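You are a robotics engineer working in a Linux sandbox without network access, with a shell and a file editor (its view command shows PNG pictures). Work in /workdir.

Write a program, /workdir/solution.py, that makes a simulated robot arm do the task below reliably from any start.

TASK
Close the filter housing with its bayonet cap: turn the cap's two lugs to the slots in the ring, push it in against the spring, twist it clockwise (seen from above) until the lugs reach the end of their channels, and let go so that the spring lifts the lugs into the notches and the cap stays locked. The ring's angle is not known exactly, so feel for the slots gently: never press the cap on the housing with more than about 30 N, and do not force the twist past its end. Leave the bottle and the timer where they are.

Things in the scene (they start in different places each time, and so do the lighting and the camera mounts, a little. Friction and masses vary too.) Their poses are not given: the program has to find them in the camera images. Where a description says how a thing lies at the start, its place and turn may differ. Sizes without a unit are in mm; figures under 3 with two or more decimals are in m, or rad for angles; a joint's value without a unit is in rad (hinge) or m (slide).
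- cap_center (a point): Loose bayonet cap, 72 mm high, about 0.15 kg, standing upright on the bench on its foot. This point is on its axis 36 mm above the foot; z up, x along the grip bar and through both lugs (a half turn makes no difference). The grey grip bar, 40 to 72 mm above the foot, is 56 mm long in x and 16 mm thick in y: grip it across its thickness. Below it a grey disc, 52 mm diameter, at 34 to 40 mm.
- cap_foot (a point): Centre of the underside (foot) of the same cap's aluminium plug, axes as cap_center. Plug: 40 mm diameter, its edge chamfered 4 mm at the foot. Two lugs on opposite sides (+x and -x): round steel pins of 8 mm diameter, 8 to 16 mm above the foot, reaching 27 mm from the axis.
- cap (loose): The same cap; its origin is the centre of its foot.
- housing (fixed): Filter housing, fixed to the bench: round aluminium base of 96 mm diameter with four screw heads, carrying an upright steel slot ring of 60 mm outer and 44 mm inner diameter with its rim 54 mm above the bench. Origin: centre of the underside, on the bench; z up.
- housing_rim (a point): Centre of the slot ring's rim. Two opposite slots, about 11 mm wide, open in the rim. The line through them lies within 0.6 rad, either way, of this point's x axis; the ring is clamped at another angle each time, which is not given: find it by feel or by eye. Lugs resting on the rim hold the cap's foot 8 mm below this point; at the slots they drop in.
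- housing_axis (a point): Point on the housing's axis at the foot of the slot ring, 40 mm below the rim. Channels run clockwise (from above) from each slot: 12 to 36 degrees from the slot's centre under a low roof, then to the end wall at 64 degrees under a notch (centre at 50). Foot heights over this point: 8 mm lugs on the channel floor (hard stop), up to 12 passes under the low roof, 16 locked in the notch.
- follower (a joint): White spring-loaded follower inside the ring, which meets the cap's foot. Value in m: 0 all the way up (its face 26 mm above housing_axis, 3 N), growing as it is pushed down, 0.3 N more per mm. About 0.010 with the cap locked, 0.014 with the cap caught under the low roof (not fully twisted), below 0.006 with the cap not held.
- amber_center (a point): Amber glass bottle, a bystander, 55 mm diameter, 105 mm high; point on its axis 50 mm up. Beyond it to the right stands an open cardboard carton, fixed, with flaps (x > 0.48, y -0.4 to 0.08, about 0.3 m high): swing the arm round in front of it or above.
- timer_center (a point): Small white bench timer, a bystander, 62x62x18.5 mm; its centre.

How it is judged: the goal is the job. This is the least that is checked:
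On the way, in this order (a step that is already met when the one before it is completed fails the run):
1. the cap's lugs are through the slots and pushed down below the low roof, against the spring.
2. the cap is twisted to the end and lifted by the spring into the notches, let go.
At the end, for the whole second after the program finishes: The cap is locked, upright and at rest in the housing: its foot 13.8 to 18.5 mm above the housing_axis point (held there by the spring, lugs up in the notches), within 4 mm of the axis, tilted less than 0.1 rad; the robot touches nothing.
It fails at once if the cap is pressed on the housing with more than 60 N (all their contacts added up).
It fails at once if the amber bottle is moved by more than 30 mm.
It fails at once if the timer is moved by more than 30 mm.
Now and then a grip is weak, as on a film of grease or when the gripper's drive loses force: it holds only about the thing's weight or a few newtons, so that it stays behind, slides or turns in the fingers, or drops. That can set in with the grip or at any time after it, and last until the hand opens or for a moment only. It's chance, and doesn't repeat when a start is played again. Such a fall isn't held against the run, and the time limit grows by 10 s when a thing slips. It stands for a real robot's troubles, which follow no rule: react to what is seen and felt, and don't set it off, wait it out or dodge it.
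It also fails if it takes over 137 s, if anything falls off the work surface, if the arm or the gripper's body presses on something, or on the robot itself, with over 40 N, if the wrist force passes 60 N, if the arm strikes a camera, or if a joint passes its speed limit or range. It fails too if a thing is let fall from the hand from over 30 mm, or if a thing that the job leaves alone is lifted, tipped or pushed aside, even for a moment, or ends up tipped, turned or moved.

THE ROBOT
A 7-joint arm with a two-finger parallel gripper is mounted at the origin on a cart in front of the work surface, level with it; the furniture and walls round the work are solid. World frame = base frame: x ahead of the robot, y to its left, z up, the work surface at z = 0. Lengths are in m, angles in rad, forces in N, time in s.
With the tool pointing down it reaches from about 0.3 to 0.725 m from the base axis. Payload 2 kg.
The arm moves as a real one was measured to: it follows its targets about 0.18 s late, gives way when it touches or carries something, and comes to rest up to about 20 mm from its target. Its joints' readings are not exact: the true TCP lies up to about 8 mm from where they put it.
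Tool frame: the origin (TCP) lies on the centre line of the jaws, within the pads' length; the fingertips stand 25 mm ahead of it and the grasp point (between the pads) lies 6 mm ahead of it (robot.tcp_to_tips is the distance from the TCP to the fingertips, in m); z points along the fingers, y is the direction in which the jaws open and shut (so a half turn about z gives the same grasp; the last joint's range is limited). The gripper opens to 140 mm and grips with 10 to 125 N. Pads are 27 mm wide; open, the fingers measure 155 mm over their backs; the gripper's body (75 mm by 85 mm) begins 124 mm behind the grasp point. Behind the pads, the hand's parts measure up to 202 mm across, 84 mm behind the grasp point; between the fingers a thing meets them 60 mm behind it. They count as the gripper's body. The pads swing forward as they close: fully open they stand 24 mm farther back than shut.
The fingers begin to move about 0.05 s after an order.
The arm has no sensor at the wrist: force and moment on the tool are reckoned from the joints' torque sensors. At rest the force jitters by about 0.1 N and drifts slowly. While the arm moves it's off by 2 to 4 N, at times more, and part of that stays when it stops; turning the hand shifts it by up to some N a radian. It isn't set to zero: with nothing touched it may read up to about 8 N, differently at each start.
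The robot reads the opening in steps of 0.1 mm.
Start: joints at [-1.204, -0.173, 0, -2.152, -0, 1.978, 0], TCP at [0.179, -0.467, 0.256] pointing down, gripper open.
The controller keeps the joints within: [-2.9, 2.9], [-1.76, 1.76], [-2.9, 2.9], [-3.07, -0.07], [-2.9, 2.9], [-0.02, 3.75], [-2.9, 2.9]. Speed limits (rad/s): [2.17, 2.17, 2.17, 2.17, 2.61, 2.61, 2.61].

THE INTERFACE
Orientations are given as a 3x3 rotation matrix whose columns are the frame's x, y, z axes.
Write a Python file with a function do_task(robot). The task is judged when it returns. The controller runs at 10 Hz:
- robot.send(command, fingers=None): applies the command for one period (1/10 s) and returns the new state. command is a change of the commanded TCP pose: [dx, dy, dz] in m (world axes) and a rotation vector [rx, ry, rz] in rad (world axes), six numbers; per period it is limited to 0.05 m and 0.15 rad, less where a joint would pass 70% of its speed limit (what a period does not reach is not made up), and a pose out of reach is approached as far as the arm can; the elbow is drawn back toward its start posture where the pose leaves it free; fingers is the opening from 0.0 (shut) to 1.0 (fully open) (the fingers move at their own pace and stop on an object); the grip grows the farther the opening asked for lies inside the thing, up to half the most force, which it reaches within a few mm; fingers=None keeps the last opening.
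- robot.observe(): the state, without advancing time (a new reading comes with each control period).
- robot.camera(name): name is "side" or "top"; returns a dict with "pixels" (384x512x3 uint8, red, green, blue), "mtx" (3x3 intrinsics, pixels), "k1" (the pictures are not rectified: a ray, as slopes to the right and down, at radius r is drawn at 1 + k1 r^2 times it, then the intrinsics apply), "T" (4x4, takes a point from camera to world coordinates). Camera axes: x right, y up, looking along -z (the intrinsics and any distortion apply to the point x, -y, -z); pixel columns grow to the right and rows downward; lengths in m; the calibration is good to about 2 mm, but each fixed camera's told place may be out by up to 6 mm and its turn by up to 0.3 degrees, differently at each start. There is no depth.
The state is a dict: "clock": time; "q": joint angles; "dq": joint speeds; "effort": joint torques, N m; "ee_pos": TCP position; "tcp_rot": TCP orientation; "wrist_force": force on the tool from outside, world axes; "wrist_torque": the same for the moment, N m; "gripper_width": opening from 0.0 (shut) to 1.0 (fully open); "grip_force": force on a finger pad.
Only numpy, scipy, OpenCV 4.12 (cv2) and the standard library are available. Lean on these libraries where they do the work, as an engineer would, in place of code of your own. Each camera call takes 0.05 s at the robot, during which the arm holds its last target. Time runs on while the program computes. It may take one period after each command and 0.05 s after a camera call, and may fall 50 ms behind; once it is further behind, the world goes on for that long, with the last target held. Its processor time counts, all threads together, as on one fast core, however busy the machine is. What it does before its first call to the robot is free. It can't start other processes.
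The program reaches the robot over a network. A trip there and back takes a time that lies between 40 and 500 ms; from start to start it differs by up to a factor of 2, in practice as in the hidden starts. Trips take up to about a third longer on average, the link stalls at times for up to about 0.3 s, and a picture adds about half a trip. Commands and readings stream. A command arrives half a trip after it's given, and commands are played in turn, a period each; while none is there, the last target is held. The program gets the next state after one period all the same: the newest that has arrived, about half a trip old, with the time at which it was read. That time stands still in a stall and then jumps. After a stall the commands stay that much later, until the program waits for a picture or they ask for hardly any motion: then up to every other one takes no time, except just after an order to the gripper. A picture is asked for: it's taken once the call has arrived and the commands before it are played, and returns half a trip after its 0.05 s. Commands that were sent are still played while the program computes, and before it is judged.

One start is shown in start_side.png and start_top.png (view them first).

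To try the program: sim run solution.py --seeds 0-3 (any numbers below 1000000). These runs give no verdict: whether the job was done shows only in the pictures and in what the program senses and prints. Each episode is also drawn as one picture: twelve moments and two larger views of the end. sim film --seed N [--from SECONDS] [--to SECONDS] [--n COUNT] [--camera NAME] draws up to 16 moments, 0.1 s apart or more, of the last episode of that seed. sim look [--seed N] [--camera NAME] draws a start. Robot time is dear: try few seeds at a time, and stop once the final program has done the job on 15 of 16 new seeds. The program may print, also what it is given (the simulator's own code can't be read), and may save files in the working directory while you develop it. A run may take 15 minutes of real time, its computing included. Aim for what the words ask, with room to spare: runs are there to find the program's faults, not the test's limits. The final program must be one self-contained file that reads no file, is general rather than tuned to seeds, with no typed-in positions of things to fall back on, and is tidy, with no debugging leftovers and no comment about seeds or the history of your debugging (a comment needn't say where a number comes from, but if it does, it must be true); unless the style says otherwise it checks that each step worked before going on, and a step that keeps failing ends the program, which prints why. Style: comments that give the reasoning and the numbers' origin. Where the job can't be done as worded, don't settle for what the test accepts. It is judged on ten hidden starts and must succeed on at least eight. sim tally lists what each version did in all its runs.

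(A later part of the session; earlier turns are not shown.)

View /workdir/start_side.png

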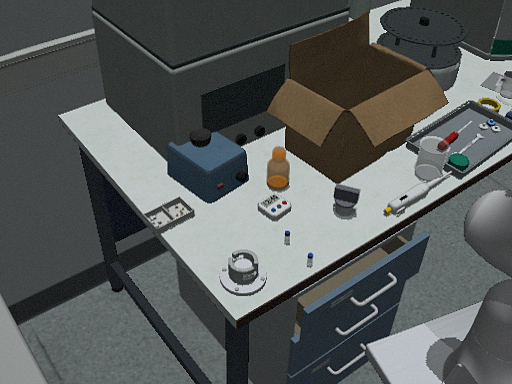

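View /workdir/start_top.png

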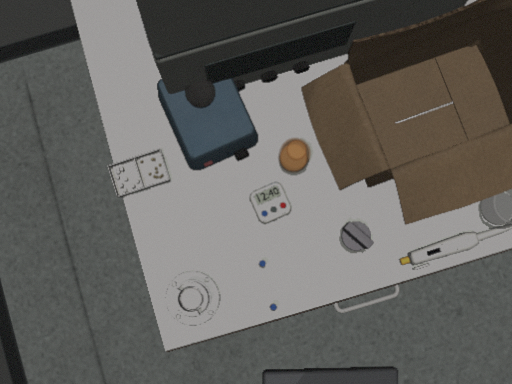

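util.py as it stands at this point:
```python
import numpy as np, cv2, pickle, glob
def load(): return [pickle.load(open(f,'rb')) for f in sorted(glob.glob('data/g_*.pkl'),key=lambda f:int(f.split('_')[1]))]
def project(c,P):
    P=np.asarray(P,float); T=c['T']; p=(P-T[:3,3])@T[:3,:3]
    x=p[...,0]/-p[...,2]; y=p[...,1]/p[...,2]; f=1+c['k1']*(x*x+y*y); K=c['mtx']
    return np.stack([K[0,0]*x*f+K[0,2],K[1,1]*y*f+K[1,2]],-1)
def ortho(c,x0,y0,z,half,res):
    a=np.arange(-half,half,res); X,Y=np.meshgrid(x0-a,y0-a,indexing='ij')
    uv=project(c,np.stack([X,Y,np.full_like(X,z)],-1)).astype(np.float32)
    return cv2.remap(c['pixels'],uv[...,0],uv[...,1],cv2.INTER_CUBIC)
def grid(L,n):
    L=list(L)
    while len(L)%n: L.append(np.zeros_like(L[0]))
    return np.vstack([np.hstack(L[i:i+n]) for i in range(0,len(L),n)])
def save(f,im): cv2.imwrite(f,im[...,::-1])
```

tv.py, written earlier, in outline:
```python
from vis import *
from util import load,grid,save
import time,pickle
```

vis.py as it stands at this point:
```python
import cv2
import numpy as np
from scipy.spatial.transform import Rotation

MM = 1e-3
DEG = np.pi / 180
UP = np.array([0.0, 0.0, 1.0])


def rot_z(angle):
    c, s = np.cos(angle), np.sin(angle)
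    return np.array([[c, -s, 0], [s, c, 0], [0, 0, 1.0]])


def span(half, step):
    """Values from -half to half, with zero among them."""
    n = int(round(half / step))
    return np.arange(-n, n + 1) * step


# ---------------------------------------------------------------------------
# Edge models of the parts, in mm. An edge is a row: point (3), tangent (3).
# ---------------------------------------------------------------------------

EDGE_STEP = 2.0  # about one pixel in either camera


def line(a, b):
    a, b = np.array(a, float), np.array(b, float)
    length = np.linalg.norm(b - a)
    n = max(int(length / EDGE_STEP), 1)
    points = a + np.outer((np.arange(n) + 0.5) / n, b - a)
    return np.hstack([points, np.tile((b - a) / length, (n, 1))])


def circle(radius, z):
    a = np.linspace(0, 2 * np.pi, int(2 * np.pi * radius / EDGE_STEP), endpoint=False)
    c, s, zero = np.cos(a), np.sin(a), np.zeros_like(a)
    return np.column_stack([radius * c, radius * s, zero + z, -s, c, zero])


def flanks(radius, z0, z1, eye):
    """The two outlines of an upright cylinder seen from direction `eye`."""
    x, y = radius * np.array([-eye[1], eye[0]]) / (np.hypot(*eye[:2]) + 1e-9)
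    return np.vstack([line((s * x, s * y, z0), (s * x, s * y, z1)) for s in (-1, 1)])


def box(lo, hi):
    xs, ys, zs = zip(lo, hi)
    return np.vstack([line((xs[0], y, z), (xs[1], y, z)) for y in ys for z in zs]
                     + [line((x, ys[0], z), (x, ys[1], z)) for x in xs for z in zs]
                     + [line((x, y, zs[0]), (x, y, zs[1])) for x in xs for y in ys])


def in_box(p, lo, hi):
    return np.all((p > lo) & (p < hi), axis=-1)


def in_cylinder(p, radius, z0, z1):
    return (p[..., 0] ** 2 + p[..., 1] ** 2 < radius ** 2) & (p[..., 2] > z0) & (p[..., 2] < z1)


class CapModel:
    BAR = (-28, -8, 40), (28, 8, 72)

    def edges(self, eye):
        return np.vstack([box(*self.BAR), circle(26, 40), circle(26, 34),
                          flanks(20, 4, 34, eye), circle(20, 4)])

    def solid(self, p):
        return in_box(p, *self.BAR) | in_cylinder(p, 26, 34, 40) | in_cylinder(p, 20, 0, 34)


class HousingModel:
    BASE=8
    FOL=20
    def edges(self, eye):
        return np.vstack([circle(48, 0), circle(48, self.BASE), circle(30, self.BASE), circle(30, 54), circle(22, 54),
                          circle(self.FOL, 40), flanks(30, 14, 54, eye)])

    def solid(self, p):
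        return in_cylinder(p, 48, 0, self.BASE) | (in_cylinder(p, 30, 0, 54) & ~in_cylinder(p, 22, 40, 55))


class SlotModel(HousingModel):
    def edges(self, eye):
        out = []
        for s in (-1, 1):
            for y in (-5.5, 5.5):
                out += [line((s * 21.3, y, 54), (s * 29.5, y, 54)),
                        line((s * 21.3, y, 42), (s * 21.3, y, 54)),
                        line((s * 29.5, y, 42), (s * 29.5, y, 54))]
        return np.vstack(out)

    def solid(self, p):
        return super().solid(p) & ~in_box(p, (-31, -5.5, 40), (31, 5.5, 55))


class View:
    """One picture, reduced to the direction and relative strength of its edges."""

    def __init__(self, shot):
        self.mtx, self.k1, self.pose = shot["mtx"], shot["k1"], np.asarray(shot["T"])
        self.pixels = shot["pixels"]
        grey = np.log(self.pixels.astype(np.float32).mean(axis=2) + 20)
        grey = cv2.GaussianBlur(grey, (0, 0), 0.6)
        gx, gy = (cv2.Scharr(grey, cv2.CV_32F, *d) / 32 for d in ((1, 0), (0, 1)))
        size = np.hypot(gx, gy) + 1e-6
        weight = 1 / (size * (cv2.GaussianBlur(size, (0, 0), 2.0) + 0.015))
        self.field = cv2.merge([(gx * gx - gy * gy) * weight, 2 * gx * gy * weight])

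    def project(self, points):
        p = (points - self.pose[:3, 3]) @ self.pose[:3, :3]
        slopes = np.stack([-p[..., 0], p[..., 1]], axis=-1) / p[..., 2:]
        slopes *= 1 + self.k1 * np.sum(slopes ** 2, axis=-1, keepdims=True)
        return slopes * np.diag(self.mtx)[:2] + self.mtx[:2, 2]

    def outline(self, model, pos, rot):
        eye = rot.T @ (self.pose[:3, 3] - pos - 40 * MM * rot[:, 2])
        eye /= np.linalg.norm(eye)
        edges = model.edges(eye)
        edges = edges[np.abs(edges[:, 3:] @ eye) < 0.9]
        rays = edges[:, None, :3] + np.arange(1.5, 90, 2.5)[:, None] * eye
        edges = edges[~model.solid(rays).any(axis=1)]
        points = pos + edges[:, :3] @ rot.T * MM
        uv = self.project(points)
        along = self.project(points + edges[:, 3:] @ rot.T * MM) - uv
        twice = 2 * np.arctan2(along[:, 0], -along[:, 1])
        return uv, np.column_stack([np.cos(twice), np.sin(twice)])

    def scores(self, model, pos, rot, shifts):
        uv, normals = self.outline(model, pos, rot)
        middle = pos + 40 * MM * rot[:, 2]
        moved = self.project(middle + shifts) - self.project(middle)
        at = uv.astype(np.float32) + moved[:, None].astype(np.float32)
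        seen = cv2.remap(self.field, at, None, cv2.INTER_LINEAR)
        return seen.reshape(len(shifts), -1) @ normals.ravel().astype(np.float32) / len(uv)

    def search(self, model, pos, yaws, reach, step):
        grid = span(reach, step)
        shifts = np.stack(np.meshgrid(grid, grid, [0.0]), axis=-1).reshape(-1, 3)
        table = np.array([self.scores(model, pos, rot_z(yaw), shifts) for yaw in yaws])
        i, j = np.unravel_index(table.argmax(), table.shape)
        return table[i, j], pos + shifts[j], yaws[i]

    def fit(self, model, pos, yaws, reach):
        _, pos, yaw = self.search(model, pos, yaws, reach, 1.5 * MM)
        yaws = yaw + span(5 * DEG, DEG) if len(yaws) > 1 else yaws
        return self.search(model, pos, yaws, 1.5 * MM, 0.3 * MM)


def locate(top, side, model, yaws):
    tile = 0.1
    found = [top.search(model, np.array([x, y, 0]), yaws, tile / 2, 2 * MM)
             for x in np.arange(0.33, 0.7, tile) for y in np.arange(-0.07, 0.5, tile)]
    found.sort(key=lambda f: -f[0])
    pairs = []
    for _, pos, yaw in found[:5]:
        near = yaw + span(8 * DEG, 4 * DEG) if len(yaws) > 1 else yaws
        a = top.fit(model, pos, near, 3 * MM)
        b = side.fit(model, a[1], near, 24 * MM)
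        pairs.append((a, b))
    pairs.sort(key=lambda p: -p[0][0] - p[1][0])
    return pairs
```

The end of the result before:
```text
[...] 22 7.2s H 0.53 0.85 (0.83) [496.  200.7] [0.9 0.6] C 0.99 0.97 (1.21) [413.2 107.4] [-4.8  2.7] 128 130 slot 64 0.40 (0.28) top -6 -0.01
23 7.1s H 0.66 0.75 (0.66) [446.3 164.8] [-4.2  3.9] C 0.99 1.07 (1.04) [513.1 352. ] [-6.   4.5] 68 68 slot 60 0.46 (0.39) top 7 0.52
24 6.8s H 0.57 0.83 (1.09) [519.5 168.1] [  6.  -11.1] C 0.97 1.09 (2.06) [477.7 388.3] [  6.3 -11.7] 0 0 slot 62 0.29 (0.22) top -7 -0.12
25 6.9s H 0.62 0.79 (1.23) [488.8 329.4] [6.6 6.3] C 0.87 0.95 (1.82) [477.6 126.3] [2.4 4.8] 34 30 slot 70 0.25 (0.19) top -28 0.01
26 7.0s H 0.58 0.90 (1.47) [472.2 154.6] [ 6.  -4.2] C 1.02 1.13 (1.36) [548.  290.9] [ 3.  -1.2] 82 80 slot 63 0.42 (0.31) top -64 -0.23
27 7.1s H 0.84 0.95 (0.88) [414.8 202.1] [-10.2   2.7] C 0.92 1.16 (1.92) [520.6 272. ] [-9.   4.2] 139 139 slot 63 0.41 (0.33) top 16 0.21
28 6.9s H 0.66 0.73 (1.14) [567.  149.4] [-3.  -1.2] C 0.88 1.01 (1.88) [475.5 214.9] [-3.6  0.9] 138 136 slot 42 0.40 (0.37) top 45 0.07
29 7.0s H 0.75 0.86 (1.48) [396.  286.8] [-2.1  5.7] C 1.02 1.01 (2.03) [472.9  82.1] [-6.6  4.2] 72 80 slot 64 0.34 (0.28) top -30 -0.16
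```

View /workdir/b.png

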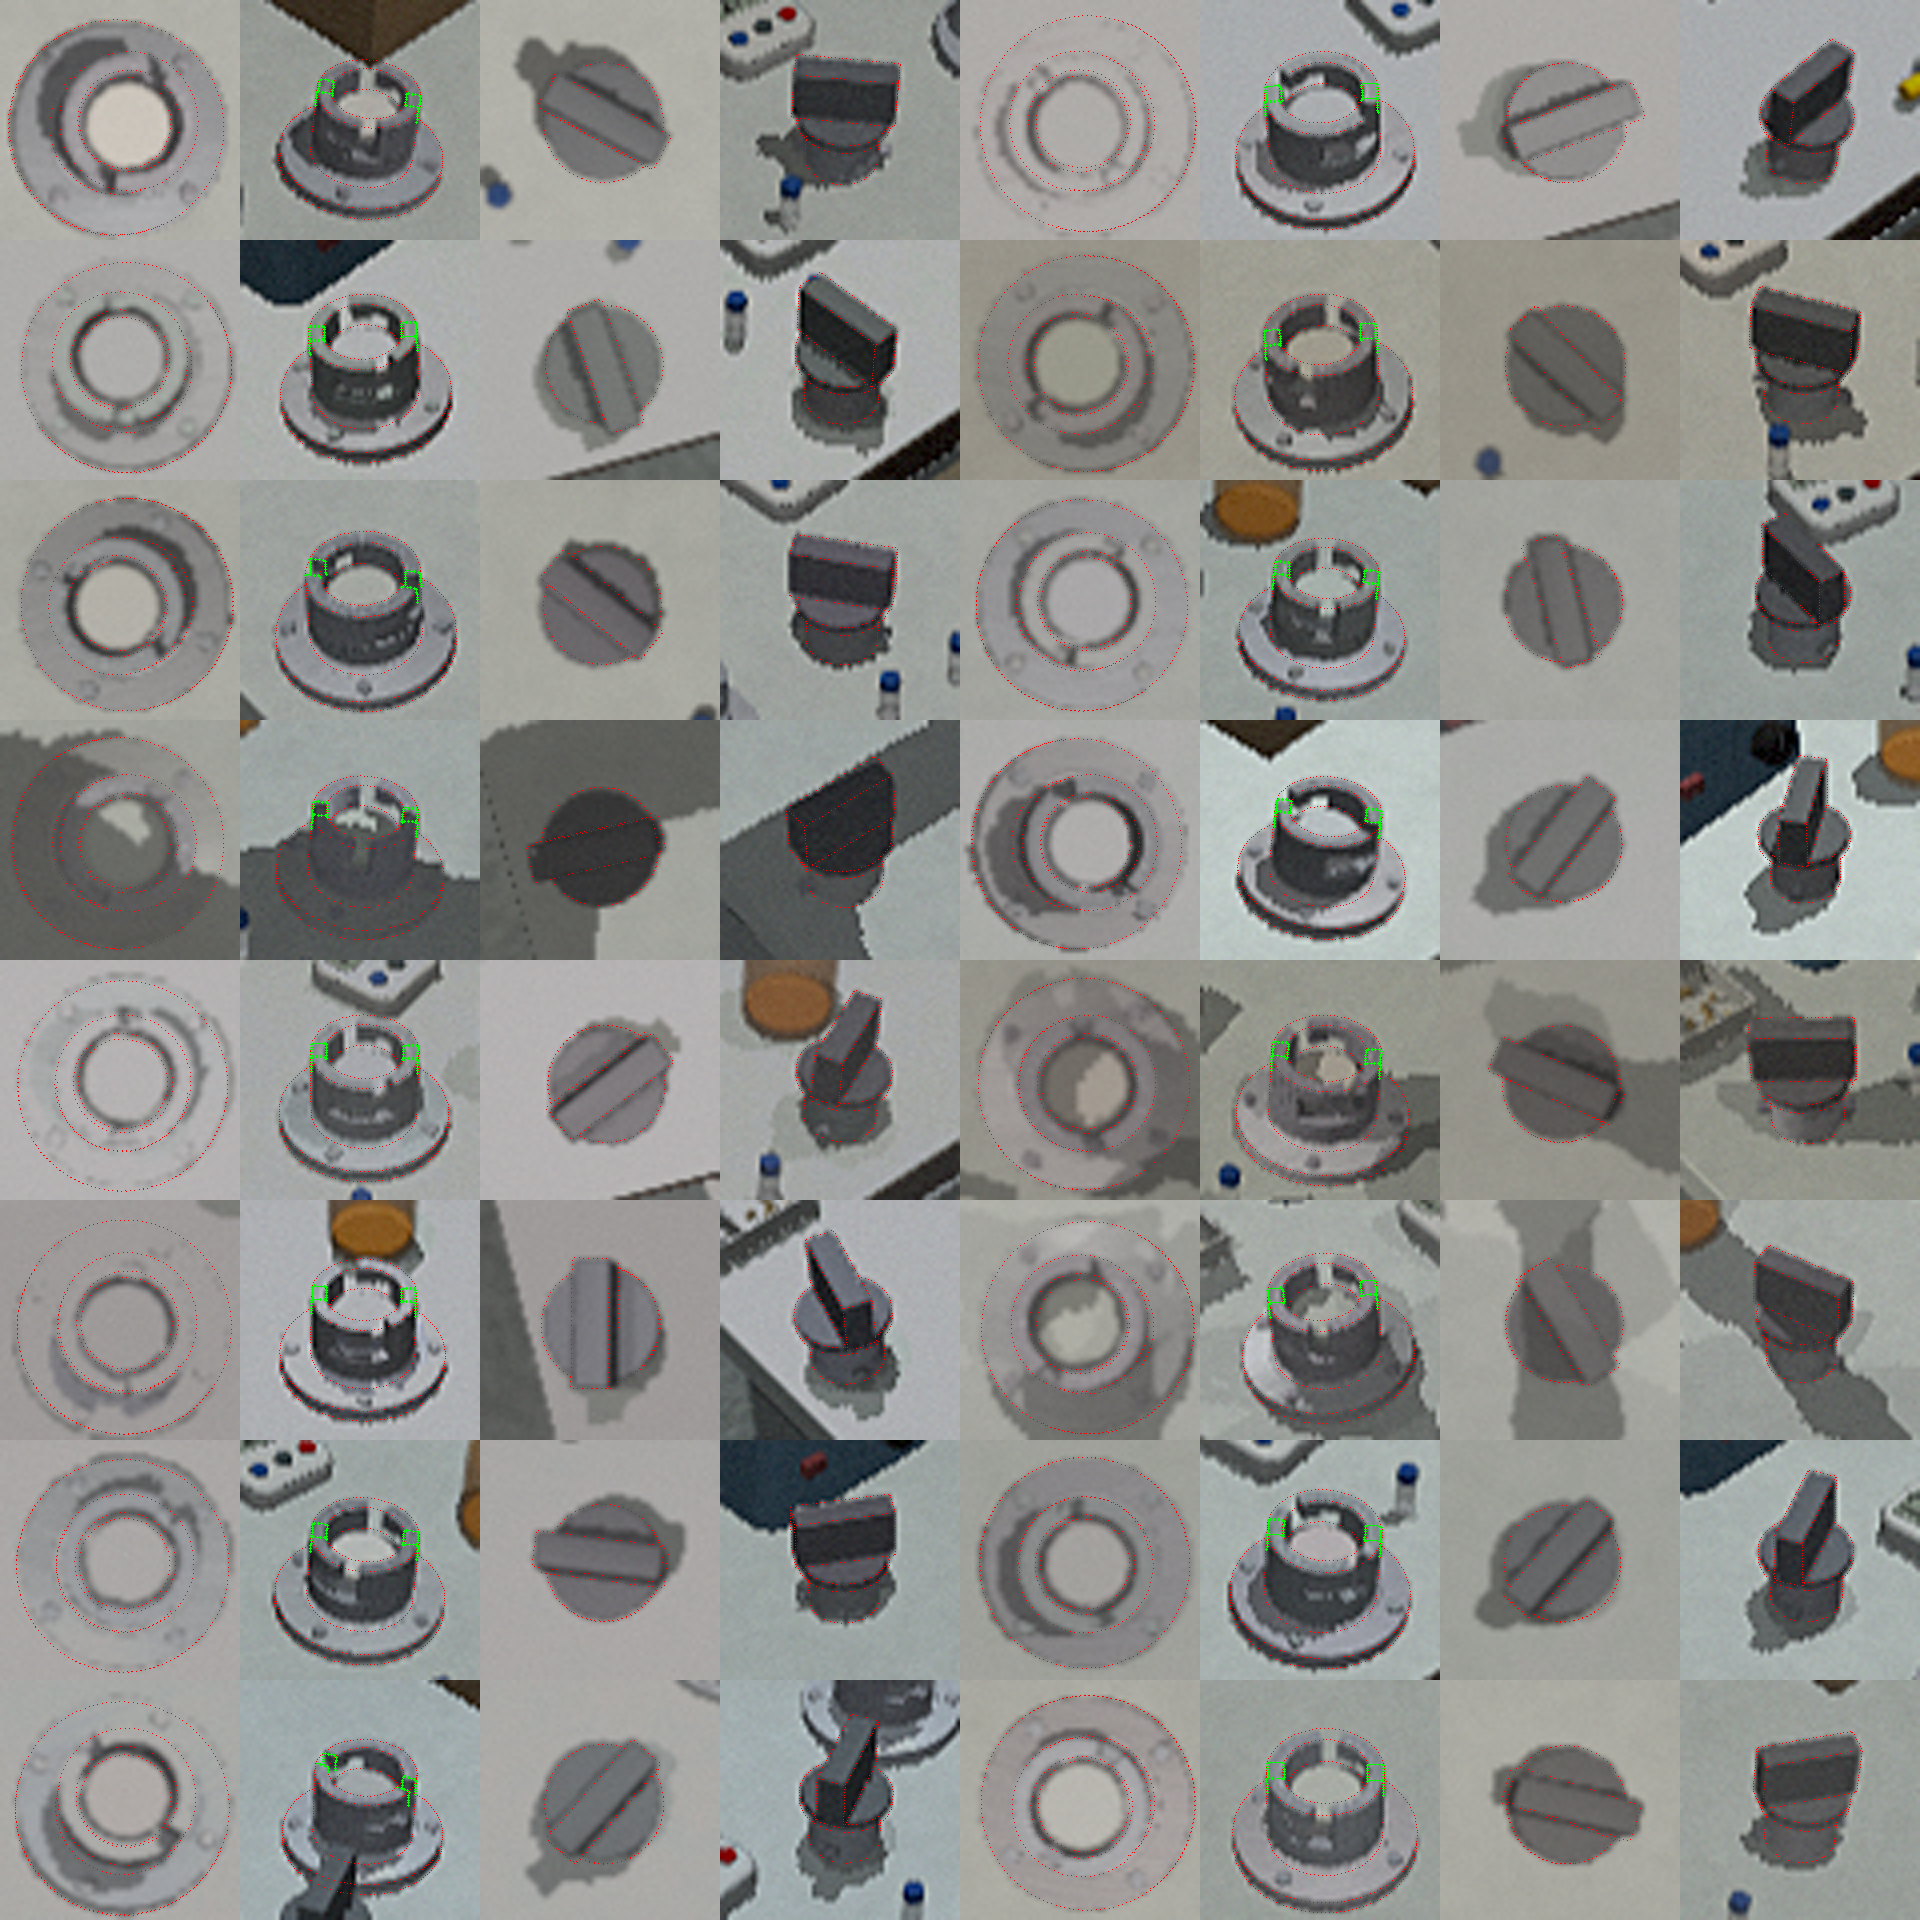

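```bash
cd /workdir; cat > t2.py <<'E'
from vis import *
from util import load,grid,save
import pickle
np.set_printoptions(precision=2,suppress=True,linewidth=200)
D=load();R=pickle.load(open('fits.pkl','rb'))
V=[(View(d['top']),View(d['side'])) for d in D]
class M:
    def __init__(s,p): s.p=p
    def edges(s,eye):
        p=s.p;return np.vstack([circle(48,0),circle(p[4],p[0]),circle(p[3],p[1]),circle(30,54),circle(22,54),circle(p[2],40),flanks(30,14,54,eye)])
    def solid(s,q): return in_cylinder(q,s.p[4]-.5,0,s.p[0]-.5)|(in_cylinder(q,30,0,54)&~in_cylinder(q,22,40,55))|in_cylinder(q,48,0,4)
def ev(p):
    o=[[V[i][k].search(M(p),R[i][0][k][1],[0],3*MM,.3*MM) for k in (0,1)] for i in range(0,30)]
    return np.mean([[a[0] for a in b] for b in o],0),np.array([(b[1][1]-b[0][1])-(r[1][1][1]-r[1][0][1]) for b,r in zip(o,R)])[:,:2]*1e3
p=[8,8,20,30,48]
for k,vals in ((0,[5,6,7,8,9,10]),(1,[6,7,8,10,12,14]),(2,[18,19,20,21]),(3,[30,31,32]),(4,[46,47,48])):
    res=[]
    for v in vals:
        q=list(p);q[k]=v;s,e=ev(q);res.append(s.sum());print(q,s.round(3).tolist(),e.mean(0),e.std(0))
    p[k]=vals[int(np.argmax(res))]
L=[]
for (T,S),r in zip(V,R):
    h=r[0][1][1];a=np.arange(-110,70,.5)*DEG;z=np.arange(58,30,-.3);A,Z=np.meshgrid(a,z)
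    L.append(np.vstack([cv2.remap(S.pixels,S.project(h+np.stack([rr*np.cos(A),rr*np.sin(A),Z],-1)*MM).astype(np.float32),None,cv2.INTER_LINEAR) for rr in (22,-30)]+[np.zeros((8,360,3),np.uint8)]))
save('a.png',grid(L,5))
E
python3 t2.py
```

View /workdir/a.png

```text
[5, 8, 20, 30, 48] [0.6970000267028809, 0.8149999976158142] [ 0.64 -0.17] [2.52 1.62]
[6, 8, 20, 30, 48] [0.6980000138282776, 0.8220000267028809] [ 1.85 -0.76] [2.25 1.62]
[7, 8, 20, 30, 48] [0.6980000138282776, 0.847000002861023] [ 1.87 -0.74] [2.18 1.61]
[8, 8, 20, 30, 48] [0.6990000009536743, 0.8709999918937683] [ 1.64 -0.58] [2.1  1.61]
[9, 8, 20, 30, 48] [0.6990000009536743, 0.8870000243186951] [ 1.37 -0.44] [2.11 1.6 ]
[10, 8, 20, 30, 48] [0.7049999833106995, 0.9330000281333923] [0.87 0.04] [2.15 1.8 ]
[10, 6, 20, 30, 48] [0.7049999833106995, 0.9330000281333923] [0.87 0.04] [2.15 1.8 ]
[10, 7, 20, 30, 48] [0.7049999833106995, 0.9330000281333923] [0.87 0.04] [2.15 1.8 ]
[10, 8, 20, 30, 48] [0.7049999833106995, 0.9330000281333923] [0.87 0.04] [2.15 1.8 ]
[10, 10, 20, 30, 48] [0.699999988079071, 0.9269999861717224] [ 1.09 -0.23] [2.15 1.58]
[10, 12, 20, 30, 48] [0.7009999752044678, 0.9649999737739563] [ 1.06 -0.2 ] [2.13 1.58]
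[10, 14, 20, 30, 48] [0.7009999752044678, 0.9909999966621399] [ 1.04 -0.13] [2.16 1.75]
[10, 14, 18, 30, 48] [0.7179999947547913, 1.0119999647140503] [ 0.49 -0.13] [2.09 1.4 ]
[10, 14, 19, 30, 48] [0.7049999833106995, 1.003000020980835] [0.95 0.09] [1.95 1.79]
[10, 14, 20, 30, 48] [0.7009999752044678, 0.9909999966621399] [ 1.04 -0.13] [2.16 1.75]
[10, 14, 21, 30, 48] [0.6919999718666077, 0.9800000190734863] [ 1.07 -0.18] [2.16 1.73]
[10, 14, 18, 30, 48] [0.7179999947547913, 1.0119999647140503] [ 0.49 -0.13] [2.09 1.4 ]
[10, 14, 18, 31, 48] [0.7099999785423279, 1.0010000467300415] [ 0.71 -0.11] [2.05 1.54]
[10, 14, 18, 32, 48] [0.6970000267028809, 0.9710000157356262] [ 0.82 -0.1 ] [2.02 1.56]
[10, 14, 18, 30, 46] [0.6620000004768372, 0.9990000128746033] [0.31 0.26] [1.83 1.56]
[10, 14, 18, 30, 47] [0.6809999942779541, 1.0199999809265137] [ 0.28 -0.07] [1.96 1.5 ]
[10, 14, 18, 30, 48] [0.7179999947547913, 1.0119999647140503] [ 0.49 -0.13] [2.09 1.4 ]
```

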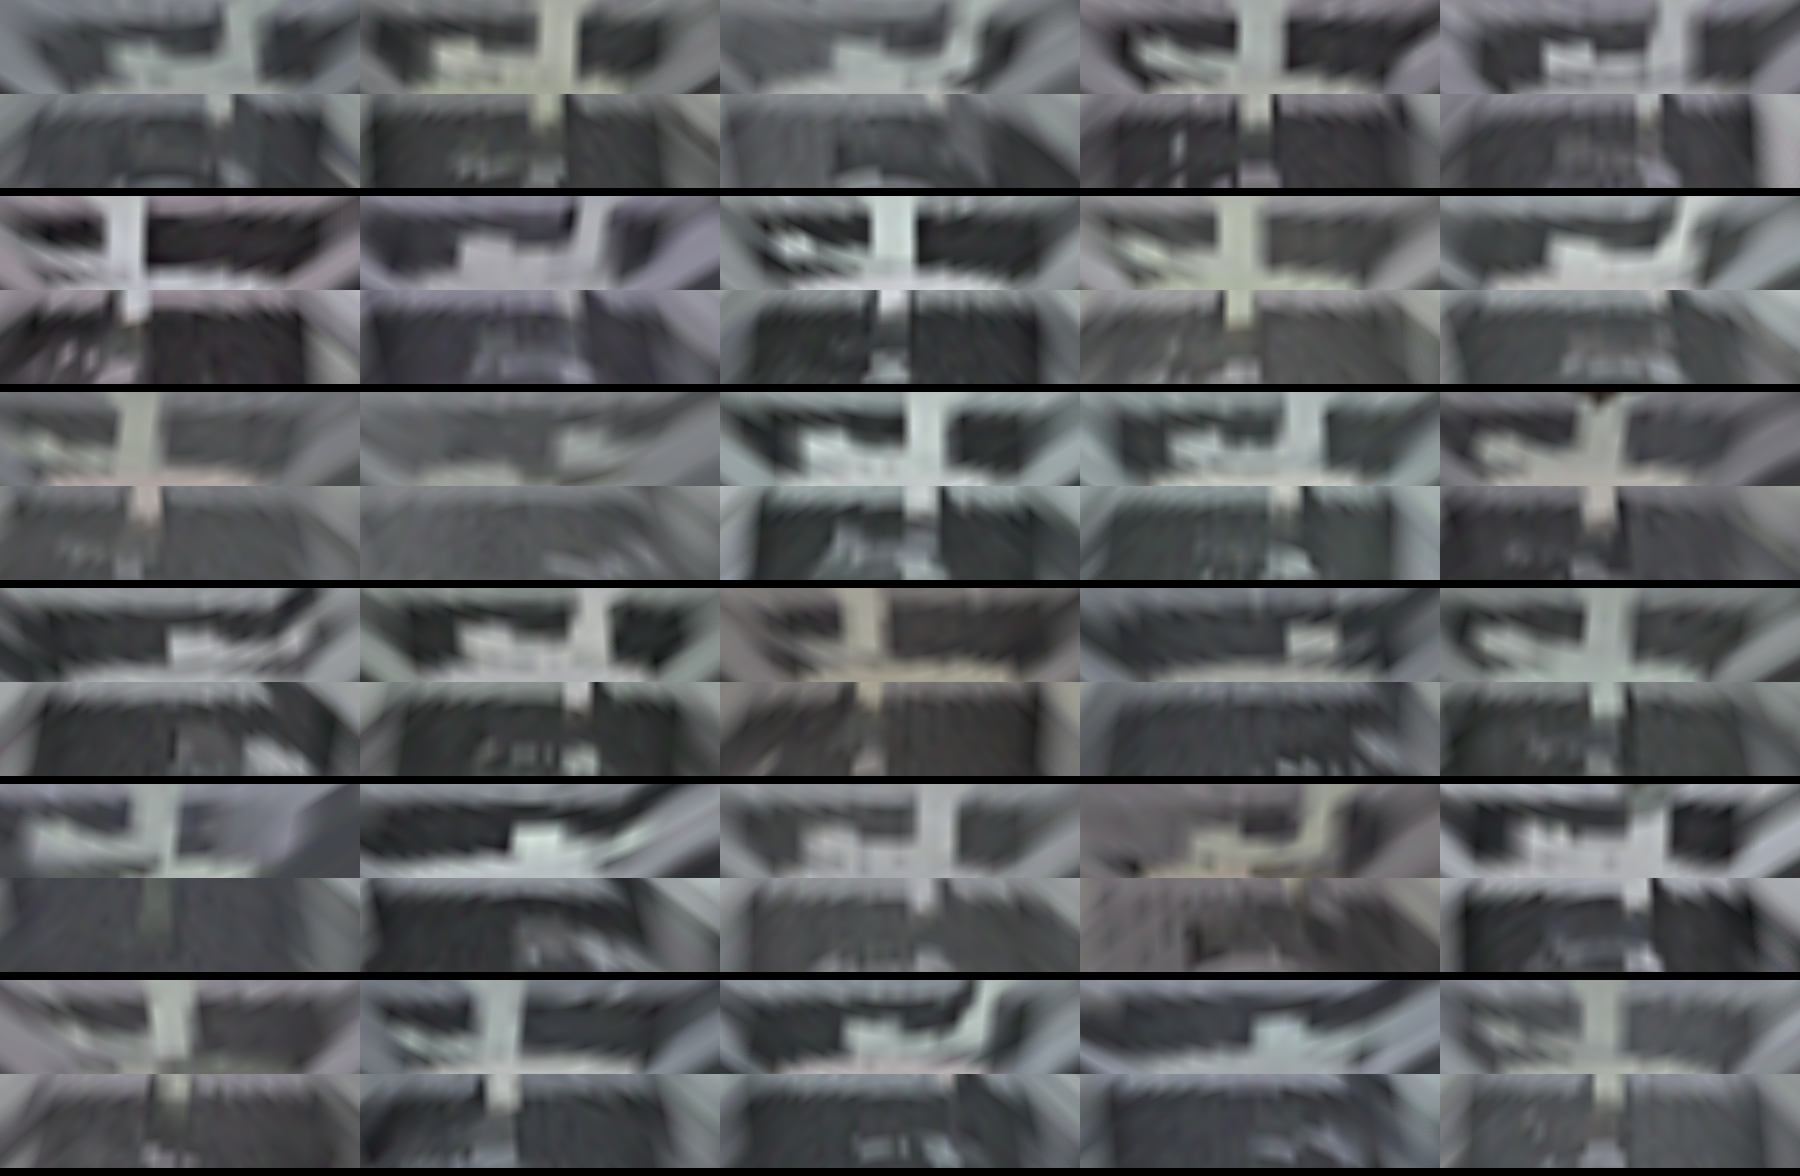

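```bash
cd /workdir; sed -i 's/^p=\[8,8,20,30,48\]/p=[10,14,18,30,48]/; s/^for k,vals in .*/for k,vals in ((0,[9,10,11,12,13,14]),(1,[12,13,14,15]),(2,[17,18,18.5,19])):/' t2.py; python3 t2.py
python3 - <<'E'
s=open('vis.py').read()
a=s.index('class HousingModel');b=s.index('class View')
s=s[:a]+'''class HousingModel:
    # Base height (10) and follower radius (18) are measured from pictures.
    def edges(self, eye):
        return np.vstack([circle(48, 0), circle(48, 10), circle(30, 14), circle(30, 54),
                          circle(22, 54), circle(18, 40), flanks(30, 14, 54, eye)])

    def solid(self, p):
        ring = in_cylinder(p, 30, 0, 54) & ~in_cylinder(p, 22, 40, 55)
        return ring | in_cylinder(p, 48, 0, 10)


'''+s[b:]+'''

def slot_angle(side, housing):
    """Angle of the line through the slots, from the side picture."""
    eye = (side.pose[:3, 3] - housing) / MM
    grid = span(64, 1.3)
    rim = np.stack(np.meshgrid(grid, grid, [54.0]), axis=-1).reshape(-1, 3)
    z = np.arange(54, 29, -0.75)
    rays = rim[:, None] + ((z - 54) / (54 - eye[2]))[:, None] * (rim - eye)[:, None]
    radius = np.hypot(rays[..., 0], rays[..., 1])
    keep = (radius < 29).any(axis=1)
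    rim, rays, radius = rim[keep], rays[keep], radius[keep]
    wall = (radius > 22) & (radius < 30) | (radius < 30) & (z < 30)
    follower = (radius < 18) & (z < 40)
    bearing = np.round(np.arctan2(rays[..., 1], rays[..., 0]) / DEG - 0.5).astype(np.int16)
    # Cut-outs by degrees clockwise from a slot's centre, and by height.
    turn = (np.arange(180)[:, None] - 0.5 + 90) % 180 - 90
    roof = np.select([turn < -12, turn < 12, turn < 36, turn < 64], [0, 55, 42, 46], 0)
    cut = (z > 30) & (z < roof)
    at = side.project(housing + rim * MM).astype(np.float32)[None]
    seen = np.log(cv2.remap(side.pixels, at, None, cv2.INTER_LINEAR)[0].mean(axis=1) + 20)
    rows, levels = np.arange(len(rim)), np.arange(len(z))
    angles = np.arange(-80, 100)
    misfit = []
    for angle in angles:
        hit = wall & ~cut[(angle - bearing) % 180, levels] | follower
        first = hit.argmax(axis=1)
        kind = np.select([~hit[rows, first], follower[rows, first], first == 0], [0, 1, 2], 3)
        means = np.bincount(kind, seen, 4) / np.maximum(np.bincount(kind, minlength=4), 1)
        misfit.append(np.mean((seen - means[kind]) ** 2))
    return angles, np.array(misfit)
'''
open('vis.py','w').write(s)
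E
cat > t3.py <<'E'
from tv import *
D=load();R=pickle.load(open('fits.pkl','rb'));L=[]
class Sl(HousingModel):
    def edges(s,eye): return np.vstack([line((k*22,0,54),(k*36,0,54)) for k in (-1,1)])
for i,(d,r) in enumerate(zip(D,R)):
    S=View(d['side']);h=S.fit(HousingModel(),r[0][1][1],[0],3*MM)[1]
    t=time.time();a,m=slot_angle(S,h);y=a[m.argmin()]
    print(i,y,'%.2f'%(m[abs(a-y)>15].min()/m.min()),'%.2fs'%(time.time()-t))
    L.append(draw(S,[(Sl(),h,y*DEG)]*2))
save('a.png',grid(L,8))
E
python3 t3.py
```

View /workdir/a.png

```text
[9, 14, 18, 30, 48] [0.7160000205039978, 1.003000020980835] [ 0.75 -0.3 ] [2.06 1.45]
[10, 14, 18, 30, 48] [0.7179999947547913, 1.0119999647140503] [ 0.49 -0.13] [2.09 1.4 ]
[11, 14, 18, 30, 48] [0.718999981880188, 1.0099999904632568] [0.31 0.13] [2.16 1.5 ]
[12, 14, 18, 30, 48] [0.7200000286102295, 0.9980000257492065] [0.1  0.21] [2.14 1.5 ]
[13, 14, 18, 30, 48] [0.7210000157356262, 0.9760000109672546] [-0.08  0.33] [2.17 1.48]
[14, 14, 18, 30, 48] [0.7229999899864197, 0.9490000009536743] [-0.21  0.43] [2.13 1.52]
[10, 12, 18, 30, 48] [0.7179999947547913, 0.9869999885559082] [ 0.7  -0.27] [2.06 1.42]
[10, 13, 18, 30, 48] [0.7179999947547913, 1.0019999742507935] [ 0.62 -0.2 ] [2.08 1.42]
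[10, 14, 18, 30, 48] [0.7179999947547913, 1.0119999647140503] [ 0.49 -0.13] [2.09 1.4 ]
[10, 15, 18, 30, 48] [0.7179999947547913, 1.0169999599456787] [ 0.35 -0.1 ] [2.08 1.44]
[10, 15, 17, 30, 48] [0.7099999785423279, 1.0190000534057617] [ 0.47 -0.03] [2.13 1.55]
[10, 15, 18, 30, 48] [0.7179999947547913, 1.0169999599456787] [ 0.35 -0.1 ] [2.08 1.44]
[10, 15, 18.5, 30, 48] [0.7120000123977661, 1.0130000114440918] [ 0.47 -0.13] [1.9  1.72]
[10, 15, 19, 30, 48] [0.7049999833106995, 1.0080000162124634] [0.86 0.15] [1.94 1.81]
0 7 1.45 0.11s
1 -13 1.74 0.11s
2 9 1.27 0.11s
3 -21 1.61 0.11s
4 2 1.49 0.10s
5 -47 1.59 0.11s
6 3 1.57 0.11s
7 -24 1.55 0.11s
8 -30 1.62 0.12s
9 8 1.52 0.12s
10 -40 1.76 0.12s
11 48 1.42 0.11s
12 -6 1.61 0.11s
13 -1 1.48 0.11s
14 -30 1.59 0.12s
15 39 1.51 0.10s
16 4 1.56 0.11s
17 -38 1.52 0.11s
18 53 1.72 0.11s
19 -26 1.86 0.12s
20 -32 1.26 0.11s
21 30 1.61 0.11s
22 -3 1.60 0.11s
23 5 1.19 0.11s
24 -8 1.58 0.11s
25 -25 1.55 0.11s
26 -42 1.67 0.11s
27 17 1.60 0.11s
28 40 1.70 0.11s
29 -28 1.36 0.10s
```

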